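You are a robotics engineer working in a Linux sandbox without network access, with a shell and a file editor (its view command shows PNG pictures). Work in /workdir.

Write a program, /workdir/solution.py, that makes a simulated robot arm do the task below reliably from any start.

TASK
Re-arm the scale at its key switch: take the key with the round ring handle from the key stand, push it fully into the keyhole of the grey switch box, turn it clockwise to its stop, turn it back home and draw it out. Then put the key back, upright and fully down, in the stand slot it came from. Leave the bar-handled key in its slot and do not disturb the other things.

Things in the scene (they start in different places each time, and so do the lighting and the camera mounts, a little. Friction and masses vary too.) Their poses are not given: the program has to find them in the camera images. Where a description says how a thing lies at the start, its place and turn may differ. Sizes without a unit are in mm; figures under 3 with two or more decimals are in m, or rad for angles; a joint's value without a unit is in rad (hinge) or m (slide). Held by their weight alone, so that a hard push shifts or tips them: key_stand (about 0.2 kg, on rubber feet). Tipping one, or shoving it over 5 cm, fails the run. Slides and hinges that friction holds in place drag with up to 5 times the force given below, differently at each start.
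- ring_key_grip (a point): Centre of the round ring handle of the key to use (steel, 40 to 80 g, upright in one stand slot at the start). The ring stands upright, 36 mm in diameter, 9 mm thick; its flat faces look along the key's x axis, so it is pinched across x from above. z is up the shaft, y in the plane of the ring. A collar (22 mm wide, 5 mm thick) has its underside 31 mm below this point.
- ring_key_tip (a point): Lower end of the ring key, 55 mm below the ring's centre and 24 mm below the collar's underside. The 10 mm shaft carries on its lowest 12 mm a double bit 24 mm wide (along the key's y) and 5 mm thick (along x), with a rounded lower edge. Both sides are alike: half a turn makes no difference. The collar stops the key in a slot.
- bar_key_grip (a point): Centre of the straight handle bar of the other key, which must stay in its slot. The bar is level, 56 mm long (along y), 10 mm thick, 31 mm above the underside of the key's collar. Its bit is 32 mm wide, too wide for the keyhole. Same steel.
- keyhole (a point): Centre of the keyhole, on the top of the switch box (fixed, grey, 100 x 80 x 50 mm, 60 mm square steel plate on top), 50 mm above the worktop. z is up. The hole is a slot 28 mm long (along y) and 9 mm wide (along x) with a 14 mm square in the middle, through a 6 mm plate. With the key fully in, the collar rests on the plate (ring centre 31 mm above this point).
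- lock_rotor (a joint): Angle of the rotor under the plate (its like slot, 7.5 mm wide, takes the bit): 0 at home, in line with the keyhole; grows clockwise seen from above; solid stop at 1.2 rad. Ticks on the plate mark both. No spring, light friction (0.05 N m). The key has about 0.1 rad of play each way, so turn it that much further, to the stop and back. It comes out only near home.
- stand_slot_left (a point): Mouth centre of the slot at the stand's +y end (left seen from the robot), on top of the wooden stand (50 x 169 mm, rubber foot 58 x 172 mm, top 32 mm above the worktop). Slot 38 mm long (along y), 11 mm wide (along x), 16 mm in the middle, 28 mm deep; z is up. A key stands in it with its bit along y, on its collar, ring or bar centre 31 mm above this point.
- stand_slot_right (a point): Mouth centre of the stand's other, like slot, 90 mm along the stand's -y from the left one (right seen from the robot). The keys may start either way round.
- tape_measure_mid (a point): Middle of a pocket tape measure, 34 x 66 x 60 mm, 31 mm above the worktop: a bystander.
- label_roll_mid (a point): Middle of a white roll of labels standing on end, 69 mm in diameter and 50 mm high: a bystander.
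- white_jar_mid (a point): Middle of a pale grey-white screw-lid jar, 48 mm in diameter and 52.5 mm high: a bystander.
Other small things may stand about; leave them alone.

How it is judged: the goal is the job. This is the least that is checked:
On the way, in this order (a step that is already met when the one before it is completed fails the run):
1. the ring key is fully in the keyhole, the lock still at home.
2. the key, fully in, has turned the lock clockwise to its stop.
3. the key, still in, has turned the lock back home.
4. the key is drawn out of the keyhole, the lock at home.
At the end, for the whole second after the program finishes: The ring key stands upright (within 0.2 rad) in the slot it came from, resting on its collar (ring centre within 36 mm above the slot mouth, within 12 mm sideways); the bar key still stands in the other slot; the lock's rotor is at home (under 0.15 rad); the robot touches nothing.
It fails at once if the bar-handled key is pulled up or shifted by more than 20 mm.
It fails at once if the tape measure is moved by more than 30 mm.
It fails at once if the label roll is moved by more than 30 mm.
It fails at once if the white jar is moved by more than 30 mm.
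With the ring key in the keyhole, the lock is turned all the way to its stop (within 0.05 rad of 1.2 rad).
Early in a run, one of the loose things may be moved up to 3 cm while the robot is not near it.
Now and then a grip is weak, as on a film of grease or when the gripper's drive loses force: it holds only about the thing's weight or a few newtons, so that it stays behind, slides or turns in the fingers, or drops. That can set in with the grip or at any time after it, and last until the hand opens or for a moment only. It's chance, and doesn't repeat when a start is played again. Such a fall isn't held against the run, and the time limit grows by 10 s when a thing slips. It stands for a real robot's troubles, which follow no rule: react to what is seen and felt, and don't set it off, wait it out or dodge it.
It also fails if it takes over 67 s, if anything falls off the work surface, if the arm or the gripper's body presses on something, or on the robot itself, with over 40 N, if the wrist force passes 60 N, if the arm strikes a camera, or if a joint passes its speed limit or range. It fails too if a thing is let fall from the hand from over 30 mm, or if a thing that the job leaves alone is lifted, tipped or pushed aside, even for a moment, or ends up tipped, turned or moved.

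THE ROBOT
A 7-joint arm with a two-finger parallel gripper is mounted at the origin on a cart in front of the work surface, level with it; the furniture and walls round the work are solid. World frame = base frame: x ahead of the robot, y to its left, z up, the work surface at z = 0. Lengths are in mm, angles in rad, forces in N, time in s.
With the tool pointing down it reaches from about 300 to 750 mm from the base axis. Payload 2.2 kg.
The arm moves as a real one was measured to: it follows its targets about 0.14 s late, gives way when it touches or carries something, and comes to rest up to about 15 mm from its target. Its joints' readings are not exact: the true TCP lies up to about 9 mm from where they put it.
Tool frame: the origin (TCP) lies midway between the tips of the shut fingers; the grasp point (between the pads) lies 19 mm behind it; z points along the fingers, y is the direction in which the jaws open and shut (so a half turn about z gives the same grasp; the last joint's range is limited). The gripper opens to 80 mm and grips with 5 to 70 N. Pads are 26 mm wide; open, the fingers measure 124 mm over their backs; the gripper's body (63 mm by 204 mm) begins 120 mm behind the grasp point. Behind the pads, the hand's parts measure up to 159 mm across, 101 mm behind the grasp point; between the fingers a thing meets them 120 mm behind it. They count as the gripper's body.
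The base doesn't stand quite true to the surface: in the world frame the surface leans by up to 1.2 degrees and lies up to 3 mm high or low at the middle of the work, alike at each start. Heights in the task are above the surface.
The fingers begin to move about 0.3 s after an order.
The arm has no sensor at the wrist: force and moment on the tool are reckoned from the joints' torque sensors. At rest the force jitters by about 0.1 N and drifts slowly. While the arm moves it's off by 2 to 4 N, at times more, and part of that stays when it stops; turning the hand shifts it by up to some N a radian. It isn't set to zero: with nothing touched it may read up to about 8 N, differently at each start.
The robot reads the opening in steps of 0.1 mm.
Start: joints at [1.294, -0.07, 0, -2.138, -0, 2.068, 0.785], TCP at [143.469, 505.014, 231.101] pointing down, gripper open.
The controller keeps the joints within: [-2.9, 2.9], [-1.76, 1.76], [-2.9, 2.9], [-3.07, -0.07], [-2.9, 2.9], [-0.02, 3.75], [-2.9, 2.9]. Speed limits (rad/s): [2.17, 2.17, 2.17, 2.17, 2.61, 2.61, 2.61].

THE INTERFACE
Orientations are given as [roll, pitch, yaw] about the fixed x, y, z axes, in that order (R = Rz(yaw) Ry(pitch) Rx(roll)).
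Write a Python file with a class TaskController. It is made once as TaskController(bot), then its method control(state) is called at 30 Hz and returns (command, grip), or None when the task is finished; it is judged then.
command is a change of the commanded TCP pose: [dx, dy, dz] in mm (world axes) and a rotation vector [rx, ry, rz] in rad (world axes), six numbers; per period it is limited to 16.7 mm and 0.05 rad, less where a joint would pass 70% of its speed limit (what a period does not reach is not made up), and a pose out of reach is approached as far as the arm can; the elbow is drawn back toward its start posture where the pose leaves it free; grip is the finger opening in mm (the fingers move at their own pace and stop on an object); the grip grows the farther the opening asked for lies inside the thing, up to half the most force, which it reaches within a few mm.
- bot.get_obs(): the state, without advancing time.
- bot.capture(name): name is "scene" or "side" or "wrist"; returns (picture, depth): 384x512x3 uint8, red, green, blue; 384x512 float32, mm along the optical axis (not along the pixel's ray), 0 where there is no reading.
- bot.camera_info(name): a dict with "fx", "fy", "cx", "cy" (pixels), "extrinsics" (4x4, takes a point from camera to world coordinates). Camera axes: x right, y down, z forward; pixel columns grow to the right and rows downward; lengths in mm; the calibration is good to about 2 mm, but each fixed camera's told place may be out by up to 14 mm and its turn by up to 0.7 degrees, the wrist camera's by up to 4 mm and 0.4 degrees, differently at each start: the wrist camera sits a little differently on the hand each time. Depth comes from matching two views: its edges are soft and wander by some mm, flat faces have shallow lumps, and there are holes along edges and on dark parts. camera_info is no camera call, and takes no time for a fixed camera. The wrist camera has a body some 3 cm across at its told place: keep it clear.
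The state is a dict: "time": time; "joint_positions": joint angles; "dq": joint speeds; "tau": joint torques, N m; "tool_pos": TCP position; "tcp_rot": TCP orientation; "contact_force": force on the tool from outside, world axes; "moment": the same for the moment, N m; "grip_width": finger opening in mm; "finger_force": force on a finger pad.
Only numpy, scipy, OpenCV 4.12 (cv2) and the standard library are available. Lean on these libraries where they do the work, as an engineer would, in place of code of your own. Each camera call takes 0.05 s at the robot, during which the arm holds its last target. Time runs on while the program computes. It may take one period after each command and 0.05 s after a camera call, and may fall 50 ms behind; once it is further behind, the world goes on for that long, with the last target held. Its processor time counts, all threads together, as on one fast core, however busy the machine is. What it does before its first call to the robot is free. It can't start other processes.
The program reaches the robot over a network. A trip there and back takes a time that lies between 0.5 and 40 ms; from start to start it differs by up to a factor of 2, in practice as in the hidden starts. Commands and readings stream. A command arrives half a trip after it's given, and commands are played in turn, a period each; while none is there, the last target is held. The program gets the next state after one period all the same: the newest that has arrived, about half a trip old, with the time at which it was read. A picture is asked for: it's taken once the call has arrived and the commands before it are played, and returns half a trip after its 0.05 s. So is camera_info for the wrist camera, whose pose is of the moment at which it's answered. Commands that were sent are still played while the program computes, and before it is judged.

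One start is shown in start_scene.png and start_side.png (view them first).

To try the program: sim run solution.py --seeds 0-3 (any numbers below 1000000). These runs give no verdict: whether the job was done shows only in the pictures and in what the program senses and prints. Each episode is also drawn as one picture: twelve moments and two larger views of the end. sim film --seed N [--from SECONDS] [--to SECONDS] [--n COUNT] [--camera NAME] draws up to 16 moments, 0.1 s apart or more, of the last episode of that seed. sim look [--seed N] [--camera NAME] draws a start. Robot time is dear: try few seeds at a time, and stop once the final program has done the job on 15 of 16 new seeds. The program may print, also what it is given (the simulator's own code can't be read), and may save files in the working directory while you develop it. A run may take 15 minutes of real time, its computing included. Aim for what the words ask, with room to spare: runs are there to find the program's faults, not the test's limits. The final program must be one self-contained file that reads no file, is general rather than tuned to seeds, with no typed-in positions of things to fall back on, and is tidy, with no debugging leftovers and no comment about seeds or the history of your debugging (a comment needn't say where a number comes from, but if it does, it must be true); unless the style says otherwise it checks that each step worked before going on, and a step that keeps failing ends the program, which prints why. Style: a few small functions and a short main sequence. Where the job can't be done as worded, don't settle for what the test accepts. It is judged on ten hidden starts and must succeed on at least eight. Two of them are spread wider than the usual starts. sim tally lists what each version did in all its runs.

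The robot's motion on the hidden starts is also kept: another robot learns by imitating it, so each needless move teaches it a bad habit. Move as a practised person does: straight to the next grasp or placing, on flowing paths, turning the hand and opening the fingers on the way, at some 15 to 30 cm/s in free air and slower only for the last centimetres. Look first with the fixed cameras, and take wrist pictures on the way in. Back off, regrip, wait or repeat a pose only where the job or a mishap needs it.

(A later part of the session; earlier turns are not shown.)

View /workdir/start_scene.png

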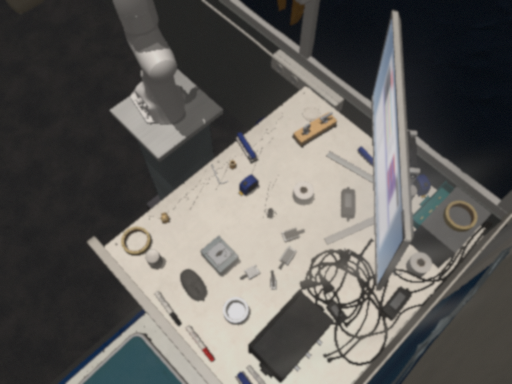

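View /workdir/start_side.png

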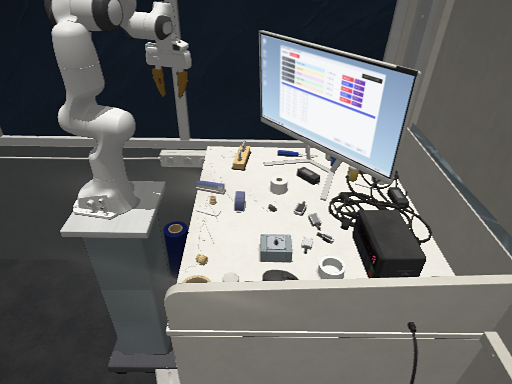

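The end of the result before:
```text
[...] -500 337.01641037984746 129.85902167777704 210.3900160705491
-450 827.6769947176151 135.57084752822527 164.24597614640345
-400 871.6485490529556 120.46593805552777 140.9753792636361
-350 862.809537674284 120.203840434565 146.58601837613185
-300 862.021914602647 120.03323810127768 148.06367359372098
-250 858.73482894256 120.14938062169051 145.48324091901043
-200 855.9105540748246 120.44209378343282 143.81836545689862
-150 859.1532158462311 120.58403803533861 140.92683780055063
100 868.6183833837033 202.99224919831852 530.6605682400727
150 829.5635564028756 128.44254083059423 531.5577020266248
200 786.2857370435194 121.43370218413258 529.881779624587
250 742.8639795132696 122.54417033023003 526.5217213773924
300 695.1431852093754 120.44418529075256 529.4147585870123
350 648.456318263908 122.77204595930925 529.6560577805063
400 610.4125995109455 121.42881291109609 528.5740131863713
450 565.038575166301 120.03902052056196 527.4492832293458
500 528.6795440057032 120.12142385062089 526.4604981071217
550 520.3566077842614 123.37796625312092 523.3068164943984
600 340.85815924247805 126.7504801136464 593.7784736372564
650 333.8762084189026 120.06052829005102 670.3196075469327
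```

```bash
cd /workdir; cat > ex_main.py <<'E'
import pickle,glob
from scipy.spatial.transform import Rotation as R
def down(y): return R.from_euler('xyz',[np.pi,0,y])
class TaskController:
    def __init__(s,bot):
        s.bot=bot;s.st=bot.get_obs();s.p=s.st['tool_pos'].copy();s.R=R.from_euler('xyz',s.st['tcp_rot']);s.g=80;s.log=[];s.pics=[];s.gen=s.main()
    def control(s,st):
        s.st=st;s.log.append((dict(st),s.p.copy(),s.R.as_matrix(),s.g))
        c=next(s.gen,None)
        if c is None:
            i=len(glob.glob('/workdir/d/ex*.pkl'));pickle.dump((s.log,s.pics),open(f'/workdir/d/ex{i}.pkl','wb'));print(i);return None
        return c,s.g
    def move(s,p,yaw,T,hold=.6):
        p0=s.p.copy();dv=(down(yaw)*s.R.inv()).as_rotvec();n=int(T*30);l=0
        for k in range(1,n+1):
            u=k/n;u=u**3*(10-15*u+6*u*u);c=np.r_[(p-p0),dv]*(u-l);l=u
            s.p+=c[:3];s.R=R.from_rotvec(c[3:])*s.R
            yield c
        for k in range(int(hold*30)): yield np.zeros(6)
    def snap(s):
        s.pics.append((*s.bot.capture('wrist'),s.bot.camera_info('wrist'),dict(s.st),s.bot.get_obs()))
    def main(s):
        a,b,c=survey(*s.bot.capture('scene'),s.bot.camera_info('scene'))
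        s.g=40
        for z,T in((170,2),(130,.7),(100,.7)):
            yield from s.move(np.array([a[1],a[2]-10,z]),np.pi/2+a[3],T);s.snap()
        yield from s.move(np.array([a[1],a[2]-55,110]),np.pi/2+a[3],.7);s.snap()
        yield from s.move(np.array([a[1],a[2]+35,110]),np.pi/2+a[3],1);s.snap()
        s.g=9
        for z,T in((150,3),(120,.7),(100,.7)):
            yield from s.move(np.array([b[1],b[2]-10,z]),np.pi/2+b[3],T);s.snap()
        for d in ([10,0,0],[-10,0,0],[0,10,0],[0,-10,0],[0,0,10],[0,0,-10]):
            yield from s.move(s.p+d,np.pi/2+b[3],1,.4);s.snap()
        yield from s.move(s.p+0,np.pi/2+b[3]-1.35,1.5);s.snap()
        yield from s.move(s.p+0,np.pi/2+b[3],1.5);s.snap()
E
(sed '/^if __name__/,$d' coarse.py; cat ex_main.py) > ex.py; sim run ex.py --seeds 0;sim run ex.py --seeds 8; cat > a.py <<'E'
import pickle,numpy as np,cv2,sys
from scipy.spatial.transform import Rotation as R
np.set_printoptions(precision=2,suppress=True,linewidth=200)
ims=[]
for i in (0,1):
    log,pics=pickle.load(open(f'd/ex{i}.pkl','rb'))
    ims+=[p[0][...,::-1] for p in pics[:8]]
    if i==0:
      for st,p,Rm,g in log[::5]:
        print(f"{st['time']:.2f}",p,st['tool_pos']-p,1000*(R.from_euler('xyz',st['tcp_rot'])*R.from_matrix(Rm).inv()).as_rotvec(),st['contact_force'],st['moment'],st['grip_width'])
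    print([(p[3]['time'],p[4]['time']) for p in pics])
cv2.imwrite('d/o.png',np.vstack([np.hstack(ims[k:k+4]) for k in (0,4,8,12)]))
E
python3 a.py
```

View /workdir/d/o.png

```text
seed 0: ran (30.3 s, 0.28 s of it while the program computed)
  peaks (forces smoothed over 0.04 s; joint_speed as a share of its limit): {'wrist_N': 1.0, 'joint_speed': 0.57}
  printed:
    0
seed 0 drawn, picture: /workdir/pics/film_13_0.png
1 run
seed 8: ran (30.44 s, 0.3 s of it while the program computed)
  peaks (forces smoothed over 0.04 s; joint_speed as a share of its limit): {'wrist_N': 1.2, 'joint_speed': 0.55}
  printed:
    1
seed 8 drawn, picture: /workdir/pics/film_14_8.png
1 run
0.00 [144.11 505.02 231.01] [0. 0. 0.] [-0.  0.  0.] [ 1.59  1.   -1.54] [ 0.13 -0.34 -0.08] 80.497
0.51 [145.58 503.95 230.7 ] [-1.45  1.07  0.31] [ 0.01 -0.   -1.95] [ 1.45  0.66 -1.57] [ 0.08 -0.31 -0.07] 80.497
0.68 [154.4  497.56 228.84] [-8.89  6.93  2.03] [ -0.22   0.27 -15.89] [ 0.78  1.15 -2.02] [ 0.14 -0.26 -0.07] 80.396
0.84 [174.12 483.28 224.69] [-21.14  16.43   3.48] [ -5.51   2.9  -32.66] [-0.3   1.55 -1.25] [ 0.23 -0.06 -0.07] 67.266
1.01 [204.95 460.94 218.2 ] [-31.5   27.38   3.11] [-12.17   7.34 -47.49] [-0.46  2.15 -2.43] [ 0.3  -0.09 -0.08] 50.702000000000005
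1.18 [244.59 432.22 209.86] [-37.33  35.91   2.46] [-14.48  12.36 -61.34] [-0.1   2.51 -2.24] [ 0.4  -0.14 -0.11] 40.501000000000005
1.34 [289.05 400.01 200.5 ] [-39.06  38.62   3.36] [-13.73  13.64 -70.38] [-0.75  0.93 -1.95] [ 0.12  0.01 -0.02] 39.996
1.51 [333.52 367.8  191.15] [-37.88  36.41   4.28] [-10.48  13.87 -73.07] [-0.2   1.88 -2.52] [ 0.26 -0.09 -0.07] 39.996
1.68 [373.16 339.08 182.8 ] [-35.41  29.58   6.24] [ -2.95  13.94 -68.86] [-2.02  1.82 -2.14] [ 0.29  0.21 -0.07] 39.996
1.84 [403.99 316.74 176.32] [-30.39  20.02   8.47] [  4.4   10.39 -57.79] [-2.74  1.5  -2.29] [ 0.22  0.32 -0.05] 39.996
2.01 [423.71 302.45 172.17] [-23.53   8.98   5.07] [  3.92   5.38 -41.95] [-3.37  1.42 -2.46] [ 0.22  0.46 -0.05] 39.996
2.17 [432.53 296.07 170.31] [-14.99   0.03   0.99] [ -2.19   2.16 -25.61] [-2.    1.93 -2.93] [ 0.3   0.19 -0.1 ] 39.996
2.34 [434. 295. 170.] [-7.1  -5.14 -1.12] [ -7.23   0.3  -14.54] [-1.8   1.25 -3.74] [ 0.19  0.12 -0.06] 39.996
2.51 [434. 295. 170.] [-4.94 -5.25 -1.53] [ -8.88  -0.82 -10.32] [-2.52  0.81 -3.69] [ 0.1   0.22 -0.03] 39.996
2.67 [434. 295. 170.] [-5.45 -3.95 -1.3 ] [-8.9  -1.48 -7.58] [-1.64  1.53 -2.75] [ 0.23  0.12 -0.06] 39.996
2.84 [434. 295. 170.] [-5.52 -3.8  -1.25] [-9.08 -1.74 -7.15] [-2.    0.78 -3.18] [ 0.1   0.17 -0.02] 39.996
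3.12 [434.  295.  169.7] [-5.27 -4.15 -0.9 ] [-9.34 -2.02 -7.89] [-0.79  1.33 -3.33] [ 0.21 -0.05 -0.06] 39.996
3.28 [434.  295.  161.6] [-5.21 -4.12  6.91] [-9.67 -2.12 -7.78] [-1.33  1.28 -2.35] [ 0.2   0.07 -0.06] 39.996
3.45 [434.   295.   144.72] [-2.95 -3.22 18.98] [-10.64  -5.55  -7.02] [-3.93  1.53 -0.29] [ 0.25  0.6  -0.04] 39.996
3.62 [434.   295.   132.03] [-0.43 -2.11 16.95] [-12.82  -7.37  -6.28] [-2.51 -0.56 -3.62] [-0.11  0.23  0.05] 39.996
3.78 [434. 295. 130.] [-0.04 -2.44  3.3 ] [-18.43  -4.33  -5.89] [-2.33  0.93 -2.37] [ 0.18  0.3  -0.04] 39.996
3.95 [434. 295. 130.] [ 0.12 -2.61 -1.63] [-21.22  -2.33  -5.88] [-3.35  1.64 -2.12] [ 0.29  0.48 -0.07] 39.996
4.12 [434. 295. 130.] [ 0.31 -2.51 -1.62] [-20.34  -2.49  -6.15] [-3.24  2.19 -1.53] [ 0.39  0.46 -0.09] 39.996
4.28 [434. 295. 130.] [ 0.31 -2.45 -1.67] [-19.83  -2.21  -6.27] [-2.88  2.21 -1.78] [ 0.38  0.38 -0.08] 39.996
4.56 [434.  295.  129.3] [ 0.24 -2.34 -1.04] [-19.22  -1.76  -6.33] [-3.01  1.94 -2.2 ] [ 0.33  0.4  -0.08] 39.996
4.72 [434.   295.   121.45] [ 0.41 -2.04  6.83] [-18.29  -2.46  -6.16] [-3.38  2.07 -1.79] [ 0.36  0.47 -0.08] 39.996
4.89 [434.   295.   108.55] [ 0.76 -1.69 15.64] [-15.7   -5.9   -5.99] [-2.75  2.41 -2.07] [ 0.41  0.34 -0.1 ] 39.996
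5.06 [434.  295.  100.7] [ 0.31 -2.05 11.53] [-15.79  -6.25  -5.66] [-1.1   0.69 -1.8 ] [ 0.12  0.1  -0.03] 39.996
5.22 [434. 295. 100.] [ 0.05 -2.51  1.8 ] [-19.13  -3.72  -5.41] [-2.56  1.07 -0.83] [ 0.18  0.41 -0.04] 39.996
5.39 [434. 295. 100.] [ 0.05 -2.53 -0.75] [-19.91  -2.5   -5.4 ] [-2.32  1.94 -2.45] [ 0.33  0.23 -0.09] 39.996
5.56 [434. 295. 100.] [ 0.15 -2.38 -0.74] [-19.05  -2.54  -5.57] [-2.36  1.4  -2.68] [ 0.24  0.25 -0.06] 39.996
5.72 [434. 295. 100.] [ 0.1  -2.28 -0.78] [-18.51  -2.19  -5.64] [-2.01  1.03 -2.58] [ 0.18  0.2  -0.03] 39.996
6.00 [434.   292.71 100.51] [ 0.05  0.1  -1.32] [-17.88  -1.75  -5.77] [-2.01  1.57 -2.81] [ 0.26  0.17 -0.06] 39.996
6.17 [434.   278.45 103.68] [ 1.18 12.56 -4.55] [-17.81  -1.46  -5.97] [-1.71  2.8  -2.6 ] [ 0.46  0.11 -0.11] 39.996
6.33 [434.   259.44 107.9 ] [  4.62  21.25 -10.02] [-19.67   2.18  -5.67] [-1.63  3.2  -2.81] [ 0.52  0.13 -0.13] 39.996
6.50 [434.   250.34 109.93] [  7.33  13.18 -10.79] [-19.21   5.42  -7.59] [-3.27  0.67 -2.23] [ 0.12  0.43 -0.04] 39.996
6.67 [434. 250. 110.] [ 7.52  2.96 -7.23] [-15.53   4.24  -9.94] [-2.21  2.81 -2.29] [ 0.51  0.23 -0.16] 39.996
6.83 [434. 250. 110.] [ 6.02  1.65 -5.58] [-13.76   3.29  -9.85] [-3.39  2.54 -3.68] [ 0.41  0.33 -0.11] 39.996
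7.00 [434. 250. 110.] [ 5.21  2.01 -5.8 ] [-13.98   3.93  -8.49] [-3.65  2.64 -3.26] [ 0.42  0.43 -0.11] 39.996
7.17 [434. 250. 110.] [ 4.79  2.5  -5.9 ] [-13.94   4.21  -7.31] [-3.38  2.71 -2.37] [ 0.45  0.42 -0.1 ] 39.996
7.44 [434.   253.19 110.  ] [ 4.77 -0.68 -5.92] [-13.69   4.4   -7.42] [-2.72  1.96 -3.08] [ 0.32  0.27 -0.09] 39.996
7.61 [434.   268.89 110.  ] [  3.32 -13.87  -5.93] [-13.35   4.6   -1.9 ] [-1.42  1.86 -2.78] [ 0.31  0.08 -0.11] 39.996
7.78 [434. 295. 110.] [ -0.87 -29.34  -4.57] [-10.59   2.16  12.33] [-2.    2.12 -3.07] [ 0.36  0.18 -0.13] 39.996
7.94 [434.   321.11 110.  ] [ -2.27 -33.22   0.62] [-1.27 -9.51 15.13] [-3.83 -0.55 -2.59] [-0.12  0.48  0.05] 39.996
8.11 [434.   336.81 110.  ] [ -3.02 -23.13   2.38] [  3.23 -13.36  16.31] [-2.24  1.71 -1.97] [ 0.22  0.27 -0.04] 39.996
8.28 [434. 340. 110.] [-2.72 -8.97  0.3 ] [  3.26 -11.39  17.47] [-3.35  1.82 -0.91] [ 0.23  0.53 -0.02] 39.996
8.44 [434. 340. 110.] [-0.97 -4.66 -2.  ] [ 1.82 -9.16 17.44] [-3.41  0.9  -1.6 ] [ 0.12  0.5  -0.01] 39.996
8.61 [434. 340. 110.] [-0.6  -4.38 -2.27] [ 1.3  -8.49 17.42] [-2.73  1.02 -1.98] [ 0.13  0.34 -0.02] 39.996
8.78 [434. 340. 110.] [-0.52 -4.32 -2.12] [ 1.31 -8.5  17.42] [-2.53  0.85 -1.93] [ 0.11  0.34 -0.03] 39.996
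9.06 [434.   339.95 110.  ] [-0.52 -4.27 -2.12] [ 1.3  -8.49 17.45] [-3.03  0.72 -1.96] [ 0.07  0.4  -0.01] 39.996
9.22 [433.87 337.88 110.17] [-0.42 -2.22 -2.3 ] [ 1.24 -8.41 19.08] [-3.15  0.61 -1.7 ] [ 0.06  0.45 -0.01] 39.996
9.39 [433.42 330.26 110.77] [ 0.06  4.95 -2.97] [ 0.64 -7.83 24.24] [-2.89  1.56 -2.28] [ 0.22  0.34 -0.04] 35.956
9.56 [432.51 314.78 111.99] [ 3.1  16.38 -4.44] [-1.81 -6.59 28.71] [-3.6   1.29 -2.39] [ 0.16  0.48 -0.  ] 20.2
9.72 [431.07 290.44 113.91] [ 7.7  29.05 -8.62] [-7.44 -2.39 28.18] [-1.06  1.51 -2.21] [ 0.2   0.05 -0.03] 9.594999999999999
9.89 [429.11 257.32 116.52] [ 10.27  38.47 -12.11] [-14.19   5.32  21.97] [-3.4   1.24 -0.86] [ 0.18  0.5  -0.01] 8.989
10.06 [426.68 216.36 119.75] [ 11.89  45.16 -12.2 ] [-16.66  11.74  23.28] [-0.19  2.94 -1.64] [ 0.45 -0.08 -0.11] 8.989
10.22 [423.9  169.24 123.47] [ 12.53  50.1  -11.21] [-13.45  17.85  24.72] [-1.    1.44 -3.11] [ 0.18 -0.07 -0.04] 8.989
10.39 [420.87 118.09 127.51] [ 12.77  53.11 -10.62] [-7.86 21.34 25.32] [-1.55  3.66 -4.  ] [ 0.55  0.01 -0.15] 8.989
10.56 [417.75  65.4  131.66] [ 13.42  52.85 -10.35] [-5.77 18.84 26.05] [-0.01  2.44 -2.26] [ 0.36 -0.16 -0.11] 8.989
10.72 [414.7   13.75 135.74] [ 13.79  50.46 -10.14] [-3.24 12.77 25.45] [-0.3   2.77 -2.03] [ 0.44 -0.07 -0.15] 8.989
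10.89 [411.85 -34.37 139.54] [12.42 46.15 -9.58] [-1.09  9.94 23.15] [ 0.38  1.51 -2.43] [ 0.2 -0.2 -0.1] 8.989
11.06 [409.34 -76.71 142.88] [10.64 40.51 -8.54] [ 1.35  7.61 19.08] [ 0.27  1.48 -0.89] [ 0.22 -0.1  -0.09] 8.989
11.22 [ 407.28 -111.5   145.62] [ 7.37 34.41 -9.24] [ 4.62  4.   13.67] [ 0.61  1.21 -2.12] [ 0.13 -0.2  -0.09] 8.989
11.39 [ 405.74 -137.63  147.68] [  3.42  28.33 -10.04] [8.03 0.72 7.65] [ 1.39  1.95 -2.78] [ 0.25 -0.34 -0.14] 8.989
11.56 [ 404.72 -154.84  149.04] [ 1.43 21.37 -7.35] [ 8.57 -4.58  2.09] [ 0.74  2.08 -2.19] [ 0.28 -0.21 -0.14] 8.989
11.72 [ 404.18 -163.9   149.76] [ 0.1  14.06 -4.14] [ 6.57 -9.17 -2.75] [ 2.51  1.46 -2.3 ] [ 0.16 -0.49 -0.15] 8.989
11.89 [ 404.01 -166.82  149.99] [-1.31  7.42 -2.27] [  4.72 -11.77  -6.76] [ 2.72  1.25 -2.38] [ 0.14 -0.52 -0.15] 8.989
12.06 [ 404. -167.  150.] [-2.15  4.11 -1.38] [  0.73 -11.95  -7.53] [ 1.55  1.37 -3.53] [ 0.12 -0.37 -0.11] 8.989
12.22 [ 404. -167.  150.] [-2.27  3.51 -0.94] [ -4.5  -10.72  -5.69] [ 1.57  1.98 -3.18] [ 0.23 -0.38 -0.11] 8.989
12.39 [ 404. -167.  150.] [-2.51  2.94 -0.92] [-8.82 -8.97 -4.06] [ 0.09  2.48 -2.  ] [ 0.36 -0.05 -0.09] 8.989
12.56 [ 404. -167.  150.] [-2.74  2.63 -0.99] [-9.86 -8.02 -3.7 ] [ 1.16  2.67 -2.33] [ 0.39 -0.27 -0.14] 8.989
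12.83 [ 404.   -167.    148.47] [-3.    2.32  0.48] [-10.66  -7.11  -3.66] [ 2.03  3.07 -2.15] [ 0.47 -0.41 -0.18] 8.989
13.00 [ 404.   -167.    138.96] [-3.47  2.63  8.89] [-9.39 -4.54 -3.64] [ 2.37  2.19 -1.13] [ 0.33 -0.45 -0.15] 8.989
13.17 [ 404.  -167.   126.3] [-3.2   2.34 15.87] [-7.89  0.32 -3.55] [-0.44  1.7  -1.17] [ 0.24  0.02 -0.05] 8.989
13.33 [ 404.   -167.    120.22] [-1.57  1.34 10.72] [-8.61  3.4  -3.43] [-1.85  1.59 -1.47] [ 0.22  0.26 -0.02] 8.989
13.50 [ 404. -167.  120.] [-1.63  0.95  2.08] [-8.99 10.02 -3.32] [ 0.1   2.51 -1.64] [ 0.4  -0.07 -0.1 ] 8.989
13.67 [ 404. -167.  120.] [-1.72  0.9   0.38] [-8.99 11.86 -3.37] [ 1.35  1.27 -1.65] [ 0.17 -0.3  -0.09] 8.989
13.83 [ 404. -167.  120.] [-1.65  0.76  0.6 ] [-9.03 11.33 -3.53] [ 1.47  1.23 -2.03] [ 0.16 -0.37 -0.09] 8.989
14.00 [ 404. -167.  120.] [-1.6   0.7   0.78] [-9.09 11.02 -3.58] [ 1.02  1.95 -1.59] [ 0.29 -0.25 -0.11] 8.989
14.28 [ 404.   -167.    118.17] [-1.55  0.65  2.8 ] [-9.29 10.74 -3.6 ] [ 0.61  1.93 -1.66] [ 0.29 -0.19 -0.1 ] 8.989
14.44 [ 404.   -167.    110.89] [-1.04  0.71  9.57] [-9.22  8.58 -3.53] [ 1.12  0.9  -1.69] [ 0.09 -0.29 -0.07] 8.989
14.61 [ 404.   -167.    102.89] [-0.82  0.81 12.12] [-9.4   5.81 -3.36] [ 1.72  0.43 -2.04] [ 0.01 -0.4  -0.07] 8.989
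14.78 [ 404.   -167.    100.02] [-1.35  0.96  6.49] [-9.22  7.55 -3.18] [ 1.7   2.25 -2.36] [ 0.32 -0.39 -0.14] 8.989
14.94 [ 404. -167.  100.] [-1.58  0.92  1.74] [-8.94 10.83 -3.14] [ 1.81  1.24 -2.56] [ 0.16 -0.42 -0.1 ] 8.989
15.11 [ 404. -167.  100.] [-1.57  0.9   1.24] [-8.89 11.15 -3.23] [ 0.85  1.32 -1.7 ] [ 0.17 -0.21 -0.08] 8.989
15.28 [ 404. -167.  100.] [-1.54  0.84  1.31] [-8.93 10.98 -3.29] [ 0.76  1.14 -1.66] [ 0.15 -0.2  -0.06] 8.989
15.55 [ 404. -167.  100.] [-1.53  0.8   1.39] [-9.03 10.87 -3.28] [ 0.51  0.71 -2.06] [ 0.07 -0.19 -0.05] 8.989
15.72 [ 404.58 -167.    100.  ] [-2.09  0.81  1.42] [-9.02 10.81 -3.33] [ 1.3   1.1  -1.86] [ 0.13 -0.31 -0.08] 8.989
15.88 [ 406.62 -167.    100.  ] [-3.87  1.07  1.49] [-8.96 10.29 -3.33] [ 0.38  1.52 -2.03] [ 0.21 -0.16 -0.08] 8.989
16.05 [ 409.62 -167.    100.  ] [-6.15  1.7   1.64] [-9.    8.78 -3.17] [ 0.36  1.87 -1.97] [ 0.25 -0.17 -0.09] 8.989
16.22 [ 412.37 -167.    100.  ] [-7.87  2.63  1.43] [-9.05  7.01 -2.42] [ 0.42  1.79 -1.83] [ 0.25 -0.16 -0.09] 8.989
16.38 [ 413.81 -167.    100.  ] [-8.22  3.33  0.91] [-9.07  6.38 -1.59] [-0.72  1.44 -1.78] [ 0.19  0.04 -0.04] 8.989
16.55 [ 414. -167.  100.] [-7.13  3.32  0.76] [-9.24  6.41 -1.45] [ 1.36  2.13 -2.39] [ 0.29 -0.34 -0.12] 8.989
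16.72 [ 414. -167.  100.] [-6.61  3.11  0.61] [-9.43  6.66 -1.85] [ 0.35  2.44 -3.08] [ 0.33 -0.2  -0.11] 8.989
16.88 [ 414. -167.  100.] [-6.59  3.01  0.56] [-9.57  6.81 -2.35] [ 0.83  2.08 -2.88] [ 0.27 -0.26 -0.1 ] 8.989
17.16 [ 413.81 -167.    100.  ] [-6.4   2.98  0.58] [-9.77  6.85 -2.78] [ 0.8   1.92 -2.82] [ 0.25 -0.26 -0.11] 8.989
17.32 [ 412.37 -167.    100.  ] [-4.99  2.91  0.58] [-9.89  6.9  -3.07] [ 0.84  1.7  -3.06] [ 0.2  -0.28 -0.09] 8.989
17.49 [ 409.62 -167.    100.  ] [-2.44  2.4   0.6 ] [-10.16   6.97  -3.17] [ 0.48 -0.25 -3.47] [-0.14 -0.23 -0.  ] 8.989
17.66 [ 406.62 -167.    100.  ] [0.15 1.36 0.62] [-10.4    7.07  -3.27] [-0.72 -0.02 -4.85] [-0.13 -0.09  0.02] 8.989
17.82 [ 404.58 -167.    100.  ] [1.72 0.21 0.62] [-10.58   7.18  -3.42] [-0.69  2.52 -3.24] [ 0.35 -0.02 -0.08] 8.989
17.99 [ 404. -167.  100.] [ 1.76 -0.5   0.46] [-10.66   7.66  -3.48] [ 0.84  2.07 -2.45] [ 0.28 -0.25 -0.11] 8.989
18.16 [ 404. -167.  100.] [ 1.31 -0.54  0.18] [-10.48   8.37  -3.44] [ 1.75  2.43 -2.37] [ 0.35 -0.42 -0.15] 8.989
18.32 [ 404. -167.  100.] [ 1.27 -0.42  0.13] [-10.44   8.5   -3.34] [ 1.58  1.5  -2.63] [ 0.18 -0.38 -0.11] 8.989
18.60 [ 404.   -166.97  100.  ] [ 1.29 -0.43  0.15] [-10.47   8.46  -3.32] [ 1.59  1.34 -2.34] [ 0.16 -0.38 -0.11] 8.989
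18.77 [ 404.   -166.13  100.  ] [ 1.31 -1.21  0.15] [-10.43   8.44  -3.35] [ 1.46  1.54 -2.64] [ 0.19 -0.37 -0.11] 8.989
18.93 [ 404.   -163.83  100.  ] [ 1.39 -2.69 -0.02] [-10.02   8.74  -2.42] [ 2.57  0.3  -2.48] [-0.02 -0.56 -0.08] 8.989
19.10 [ 404.   -160.76  100.  ] [ 1.54 -3.57 -0.48] [-9.01  9.61  0.63] [ 2.33  0.95 -1.93] [ 0.1  -0.49 -0.11] 8.989
19.27 [ 404.   -158.22  100.  ] [ 1.68 -3.3  -1.12] [-7.79 10.85  4.75] [ 1.33  1.77 -2.67] [ 0.22 -0.36 -0.11] 8.989
19.43 [ 404.   -157.09  100.  ] [ 1.75 -2.14 -1.66] [-6.84 11.95  8.22] [ 0.61  1.09 -3.26] [ 0.09 -0.27 -0.06] 8.989
19.60 [ 404. -157.  100.] [ 1.8  -1.15 -1.9 ] [-6.41 12.42  9.87] [ 2.18  2.34 -2.07] [ 0.33 -0.48 -0.15] 8.989
19.77 [ 404. -157.  100.] [ 1.85 -0.93 -1.92] [-6.31 12.44 10.13] [ 1.94  2.33 -1.33] [ 0.35 -0.4  -0.15] 8.989
19.93 [ 404. -157.  100.] [ 1.84 -0.96 -1.92] [-6.29 12.44  9.94] [ 1.91  2.35 -1.34] [ 0.35 -0.4  -0.15] 8.989
20.21 [ 404.   -157.35  100.  ] [ 1.83 -0.64 -1.91] [-6.32 12.42  9.74] [ 1.91  2.57 -1.22] [ 0.39 -0.39 -0.16] 8.989
20.38 [ 404.  -159.1  100. ] [ 1.71  0.8  -1.92] [-6.34 12.45  9.01] [ 1.75  1.39 -1.53] [ 0.19 -0.37 -0.1 ] 8.989
20.54 [ 404. -162.  100.] [ 1.25  2.51 -1.91] [-6.32 12.45  6.06] [ 3.12  1.48 -2.3 ] [ 0.18 -0.65 -0.14] 8.989
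20.71 [ 404.  -164.9  100. ] [ 0.47  3.45 -1.92] [-6.29 12.47  1.2 ] [ 2.39  2.56 -2.95] [ 0.34 -0.54 -0.18] 8.989
20.88 [ 404.   -166.65  100.  ] [-0.35  3.17 -1.92] [-6.25 12.5  -2.81] [ 0.83  1.71 -1.69] [ 0.25 -0.24 -0.1 ] 8.989
21.04 [ 404. -167.  100.] [-0.92  2.12 -1.91] [-6.21 12.51 -3.88] [ 0.81  1.79 -2.36] [ 0.24 -0.26 -0.1 ] 8.989
21.21 [ 404. -167.  100.] [-1.1   1.69 -1.92] [-6.21 12.52 -4.12] [ 0.63  2.02 -1.57] [ 0.29 -0.19 -0.12] 8.989
21.38 [ 404. -167.  100.] [-1.11  1.68 -1.92] [-6.2  12.52 -4.13] [ 0.68  2.04 -1.37] [ 0.3 -0.2 -0.1] 8.989
21.65 [ 404.   -167.    100.09] [-1.16  1.51 -2.  ] [-6.21 12.51 -4.21] [ 0.98  2.32 -2.26] [ 0.32 -0.29 -0.13] 8.989
21.82 [ 404.   -167.    101.22] [-1.21  1.41 -3.13] [-6.2  12.52 -4.27] [ 1.36  2.72 -2.15] [ 0.4  -0.34 -0.16] 8.989
21.98 [ 404.   -167.    103.76] [-1.26  1.29 -5.68] [-6.21 12.52 -4.36] [ 0.89  2.59 -1.93] [ 0.38 -0.27 -0.13] 8.989
22.15 [ 404.   -167.    106.83] [-1.29  1.22 -8.74] [-6.29 12.57 -4.4 ] [ 0.94  2.63 -2.02] [ 0.38 -0.28 -0.15] 8.989
22.32 [ 404.   -167.    109.13] [ -0.78   1.   -10.62] [-6.79 11.6  -4.39] [ 1.08  2.76 -2.12] [ 0.41 -0.29 -0.15] 8.989
22.48 [ 404.   -167.    109.97] [  0.39   0.51 -10.06] [-8.09  8.51 -4.39] [ 0.85  2.45 -2.25] [ 0.35 -0.25 -0.13] 8.989
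22.65 [ 404. -167.  110.] [ 0.97  0.26 -9.03] [-9.02  6.26 -4.39] [ 1.18  1.32 -3.1 ] [ 0.14 -0.35 -0.09] 8.989
22.82 [ 404. -167.  110.] [ 1.07  0.2  -8.81] [-9.28  5.82 -4.34] [ 1.58  1.65 -3.57] [ 0.18 -0.4  -0.12] 8.989
23.09 [ 404. -167.  110.] [ 1.05  0.17 -8.8 ] [-9.41  5.87 -4.28] [ 1.54  1.14 -3.14] [ 0.11 -0.4  -0.09] 8.989
23.26 [ 404.   -167.    109.42] [ 1.05  0.15 -8.22] [-9.46  5.88 -4.26] [ 1.33  1.37 -3.21] [ 0.15 -0.36 -0.1 ] 8.989
23.43 [ 404.   -167.    107.38] [ 1.04  0.14 -6.19] [-9.51  5.91 -4.21] [ 1.45  1.35 -3.22] [ 0.16 -0.38 -0.1 ] 8.989
23.59 [ 404.   -167.    104.38] [ 1.04  0.12 -3.18] [-9.58  5.93 -4.12] [ 1.58  1.2  -3.24] [ 0.12 -0.4  -0.09] 8.989
23.76 [ 404.   -167.    101.63] [ 1.04  0.12 -0.43] [-9.64  5.96 -4.03] [ 1.38  1.1  -3.2 ] [ 0.11 -0.36 -0.09] 8.989
23.93 [ 404.   -167.    100.19] [1.04 0.1  1.01] [-9.71  5.97 -3.95] [ 1.33  1.1  -3.35] [ 0.1  -0.37 -0.08] 8.989
24.09 [ 404. -167.  100.] [1.03 0.09 1.2 ] [-9.77  6.   -3.89] [ 1.47  1.03 -3.56] [ 0.08 -0.42 -0.07] 8.989
24.26 [ 404. -167.  100.] [1.02 0.09 1.2 ] [-9.81  6.03 -3.85] [ 1.66  1.03 -3.48] [ 0.09 -0.42 -0.07] 8.989
24.43 [ 404. -167.  100.] [1.01 0.08 1.19] [-9.85  6.06 -3.82] [ 1.63  0.8  -3.25] [ 0.05 -0.42 -0.08] 8.989
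24.70 [ 404. -167.  100.] [1.   0.06 1.19] [-9.89  6.13  4.45] [ 1.32  1.14 -3.26] [ 0.11 -0.37 -0.08] 8.989
24.87 [ 404. -167.  100.] [ 0.91 -0.07  1.17] [-7.89  5.75 70.14] [ 0.88  1.47 -3.32] [ 0.16 -0.28 -0.06] 8.989
25.03 [ 404. -167.  100.] [ 0.57 -0.87  1.17] [ -5.59   5.15 165.8 ] [ 1.92  0.76 -3.34] [ 0.03 -0.46 -0.07] 8.989
25.20 [ 404. -167.  100.] [ 0.58 -0.86  1.18] [ -5.95   5.68 246.47] [ 0.91  1.68 -2.9 ] [ 0.19 -0.25 -0.07] 8.989
25.37 [ 404. -167.  100.] [ 0.79 -0.36  1.18] [ -6.79   6.42 298.89] [ 5.6  -1.31 -1.44] [-0.26 -0.97 -0.19] 8.989
25.53 [ 404. -167.  100.] [ 0.86 -0.16  1.18] [ -7.2    6.79 315.73] [ 5.38 -2.87 -1.88] [-0.54 -0.93 -0.2 ] 8.989
25.70 [ 404. -167.  100.] [ 0.82 -0.24  1.15] [ -7.61   6.85 272.49] [ 6.66 -4.54 -0.66] [-0.74 -1.13 -0.31] 8.989
25.87 [ 404. -167.  100.] [ 0.76 -0.34  1.13] [ -7.85   6.6  190.89] [ 7.28 -4.47 -2.59] [-0.8  -1.19 -0.39] 8.989
26.03 [ 404. -167.  100.] [ 0.69 -0.5   1.12] [ -7.51   6.03 112.05] [ 8.41 -4.88 -0.74] [-0.77 -1.41 -0.47] 8.989
26.20 [ 404. -167.  100.] [ 0.69 -0.47  1.11] [-6.83  5.56 77.98] [ 7.58 -7.7  -2.8 ] [-1.35 -1.26 -0.45] 8.989
26.37 [ 404. -167.  100.] [ 0.71 -0.43  1.11] [-6.62  5.43 70.79] [ 7.27 -7.56 -3.56] [-1.37 -1.18 -0.42] 8.989
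26.53 [ 404. -167.  100.] [ 0.71 -0.42  1.11] [-6.62  5.43 69.2 ] [ 6.95 -7.78 -3.3 ] [-1.39 -1.12 -0.41] 8.989
26.81 [ 404. -167.  100.] [ 0.71 -0.43  1.12] [-6.63  5.42 68.4 ] [ 6.88 -8.13 -3.44] [-1.46 -1.12 -0.41] 8.989
26.98 [ 404. -167.  100.] [ 0.71 -0.43  1.12] [-6.69  5.32 42.58] [ 6.84 -8.14 -3.48] [-1.46 -1.11 -0.41] 8.989
27.14 [ 404. -167.  100.] [ 0.71 -0.43  1.11] [ -6.93   5.03 -47.81] [ 7.47 -7.25 -3.07] [-1.29 -1.22 -0.46] 8.989
27.31 [ 404. -167.  100.] [ 0.48 -0.99  1.12] [  -6.95    4.63 -141.46] [ 8.07 -6.58 -3.95] [-1.24 -1.32 -0.45] 8.989
27.48 [ 404. -167.  100.] [-0.03 -2.26  1.14] [  -5.68    3.93 -212.39] [ 6.29 -2.92 -1.42] [-0.51 -1.06 -0.32] 8.989
27.64 [ 404. -167.  100.] [-0.04 -2.32  1.17] [  -3.57    3.15 -254.12] [ 6.56 -1.75 -3.37] [-0.43 -1.15 -0.29] 8.989
27.81 [ 404. -167.  100.] [ 0.21 -1.71  1.18] [  -1.39    2.54 -248.77] [ 3.62 -1.05 -1.91] [-0.26 -0.63 -0.12] 8.989
27.98 [ 404. -167.  100.] [ 0.42 -1.22  1.18] [   0.57    1.99 -186.3 ] [ 1.57 -0.33 -2.13] [-0.15 -0.33 -0.03] 8.989
28.14 [ 404. -167.  100.] [ 0.57 -0.85  1.17] [   1.83    1.56 -101.17] [ 2.04  2.36 -3.02] [ 0.29 -0.44 -0.13] 8.989
28.31 [ 404. -167.  100.] [ 0.73 -0.43  1.16] [  2.23   1.41 -37.69] [ 1.07  1.44 -1.85] [ 0.16 -0.25 -0.07] 8.989
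28.48 [ 404. -167.  100.] [ 0.81 -0.24  1.16] [  2.24   1.38 -19.36] [ 2.41  1.27 -2.13] [ 0.14 -0.49 -0.12] 8.989
28.64 [ 404. -167.  100.] [ 0.81 -0.24  1.16] [  2.24   1.37 -15.66] [ 2.91  1.26 -2.23] [ 0.13 -0.58 -0.13] 8.989
28.81 [ 404. -167.  100.] [ 0.82 -0.24  1.16] [  2.24   1.36 -14.86] [ 2.81  1.92 -2.13] [ 0.24 -0.56 -0.16] 8.989
[(2.9417, 3.05), (4.35, 4.4583), (5.7583, 5.8667), (7.1667, 7.275), (8.875, 8.9917), (12.5917, 12.7), (14.0, 14.1083), (15.4083, 15.5167), (16.9167, 17.025), (18.425, 18.5333), (19.9333, 20.0417), (21.4417, 21.55), (22.95, 23.0583), (24.4583, 24.5667), (26.6667, 26.775), (28.875, 28.9917)]
[(2.9083, 3.025), (4.325, 4.4417), (5.7417, 5.8583), (7.1583, 7.275), (8.875, 8.9917), (12.5917, 12.7083), (14.0083, 14.125), (15.425, 15.5417), (16.9417, 17.0583), (18.4583, 18.575), (19.975, 20.0917), (21.4917, 21.6083), (23.0083, 23.125), (24.525, 24.6333), (26.7333, 26.85), (28.95, 29.0667)]
```

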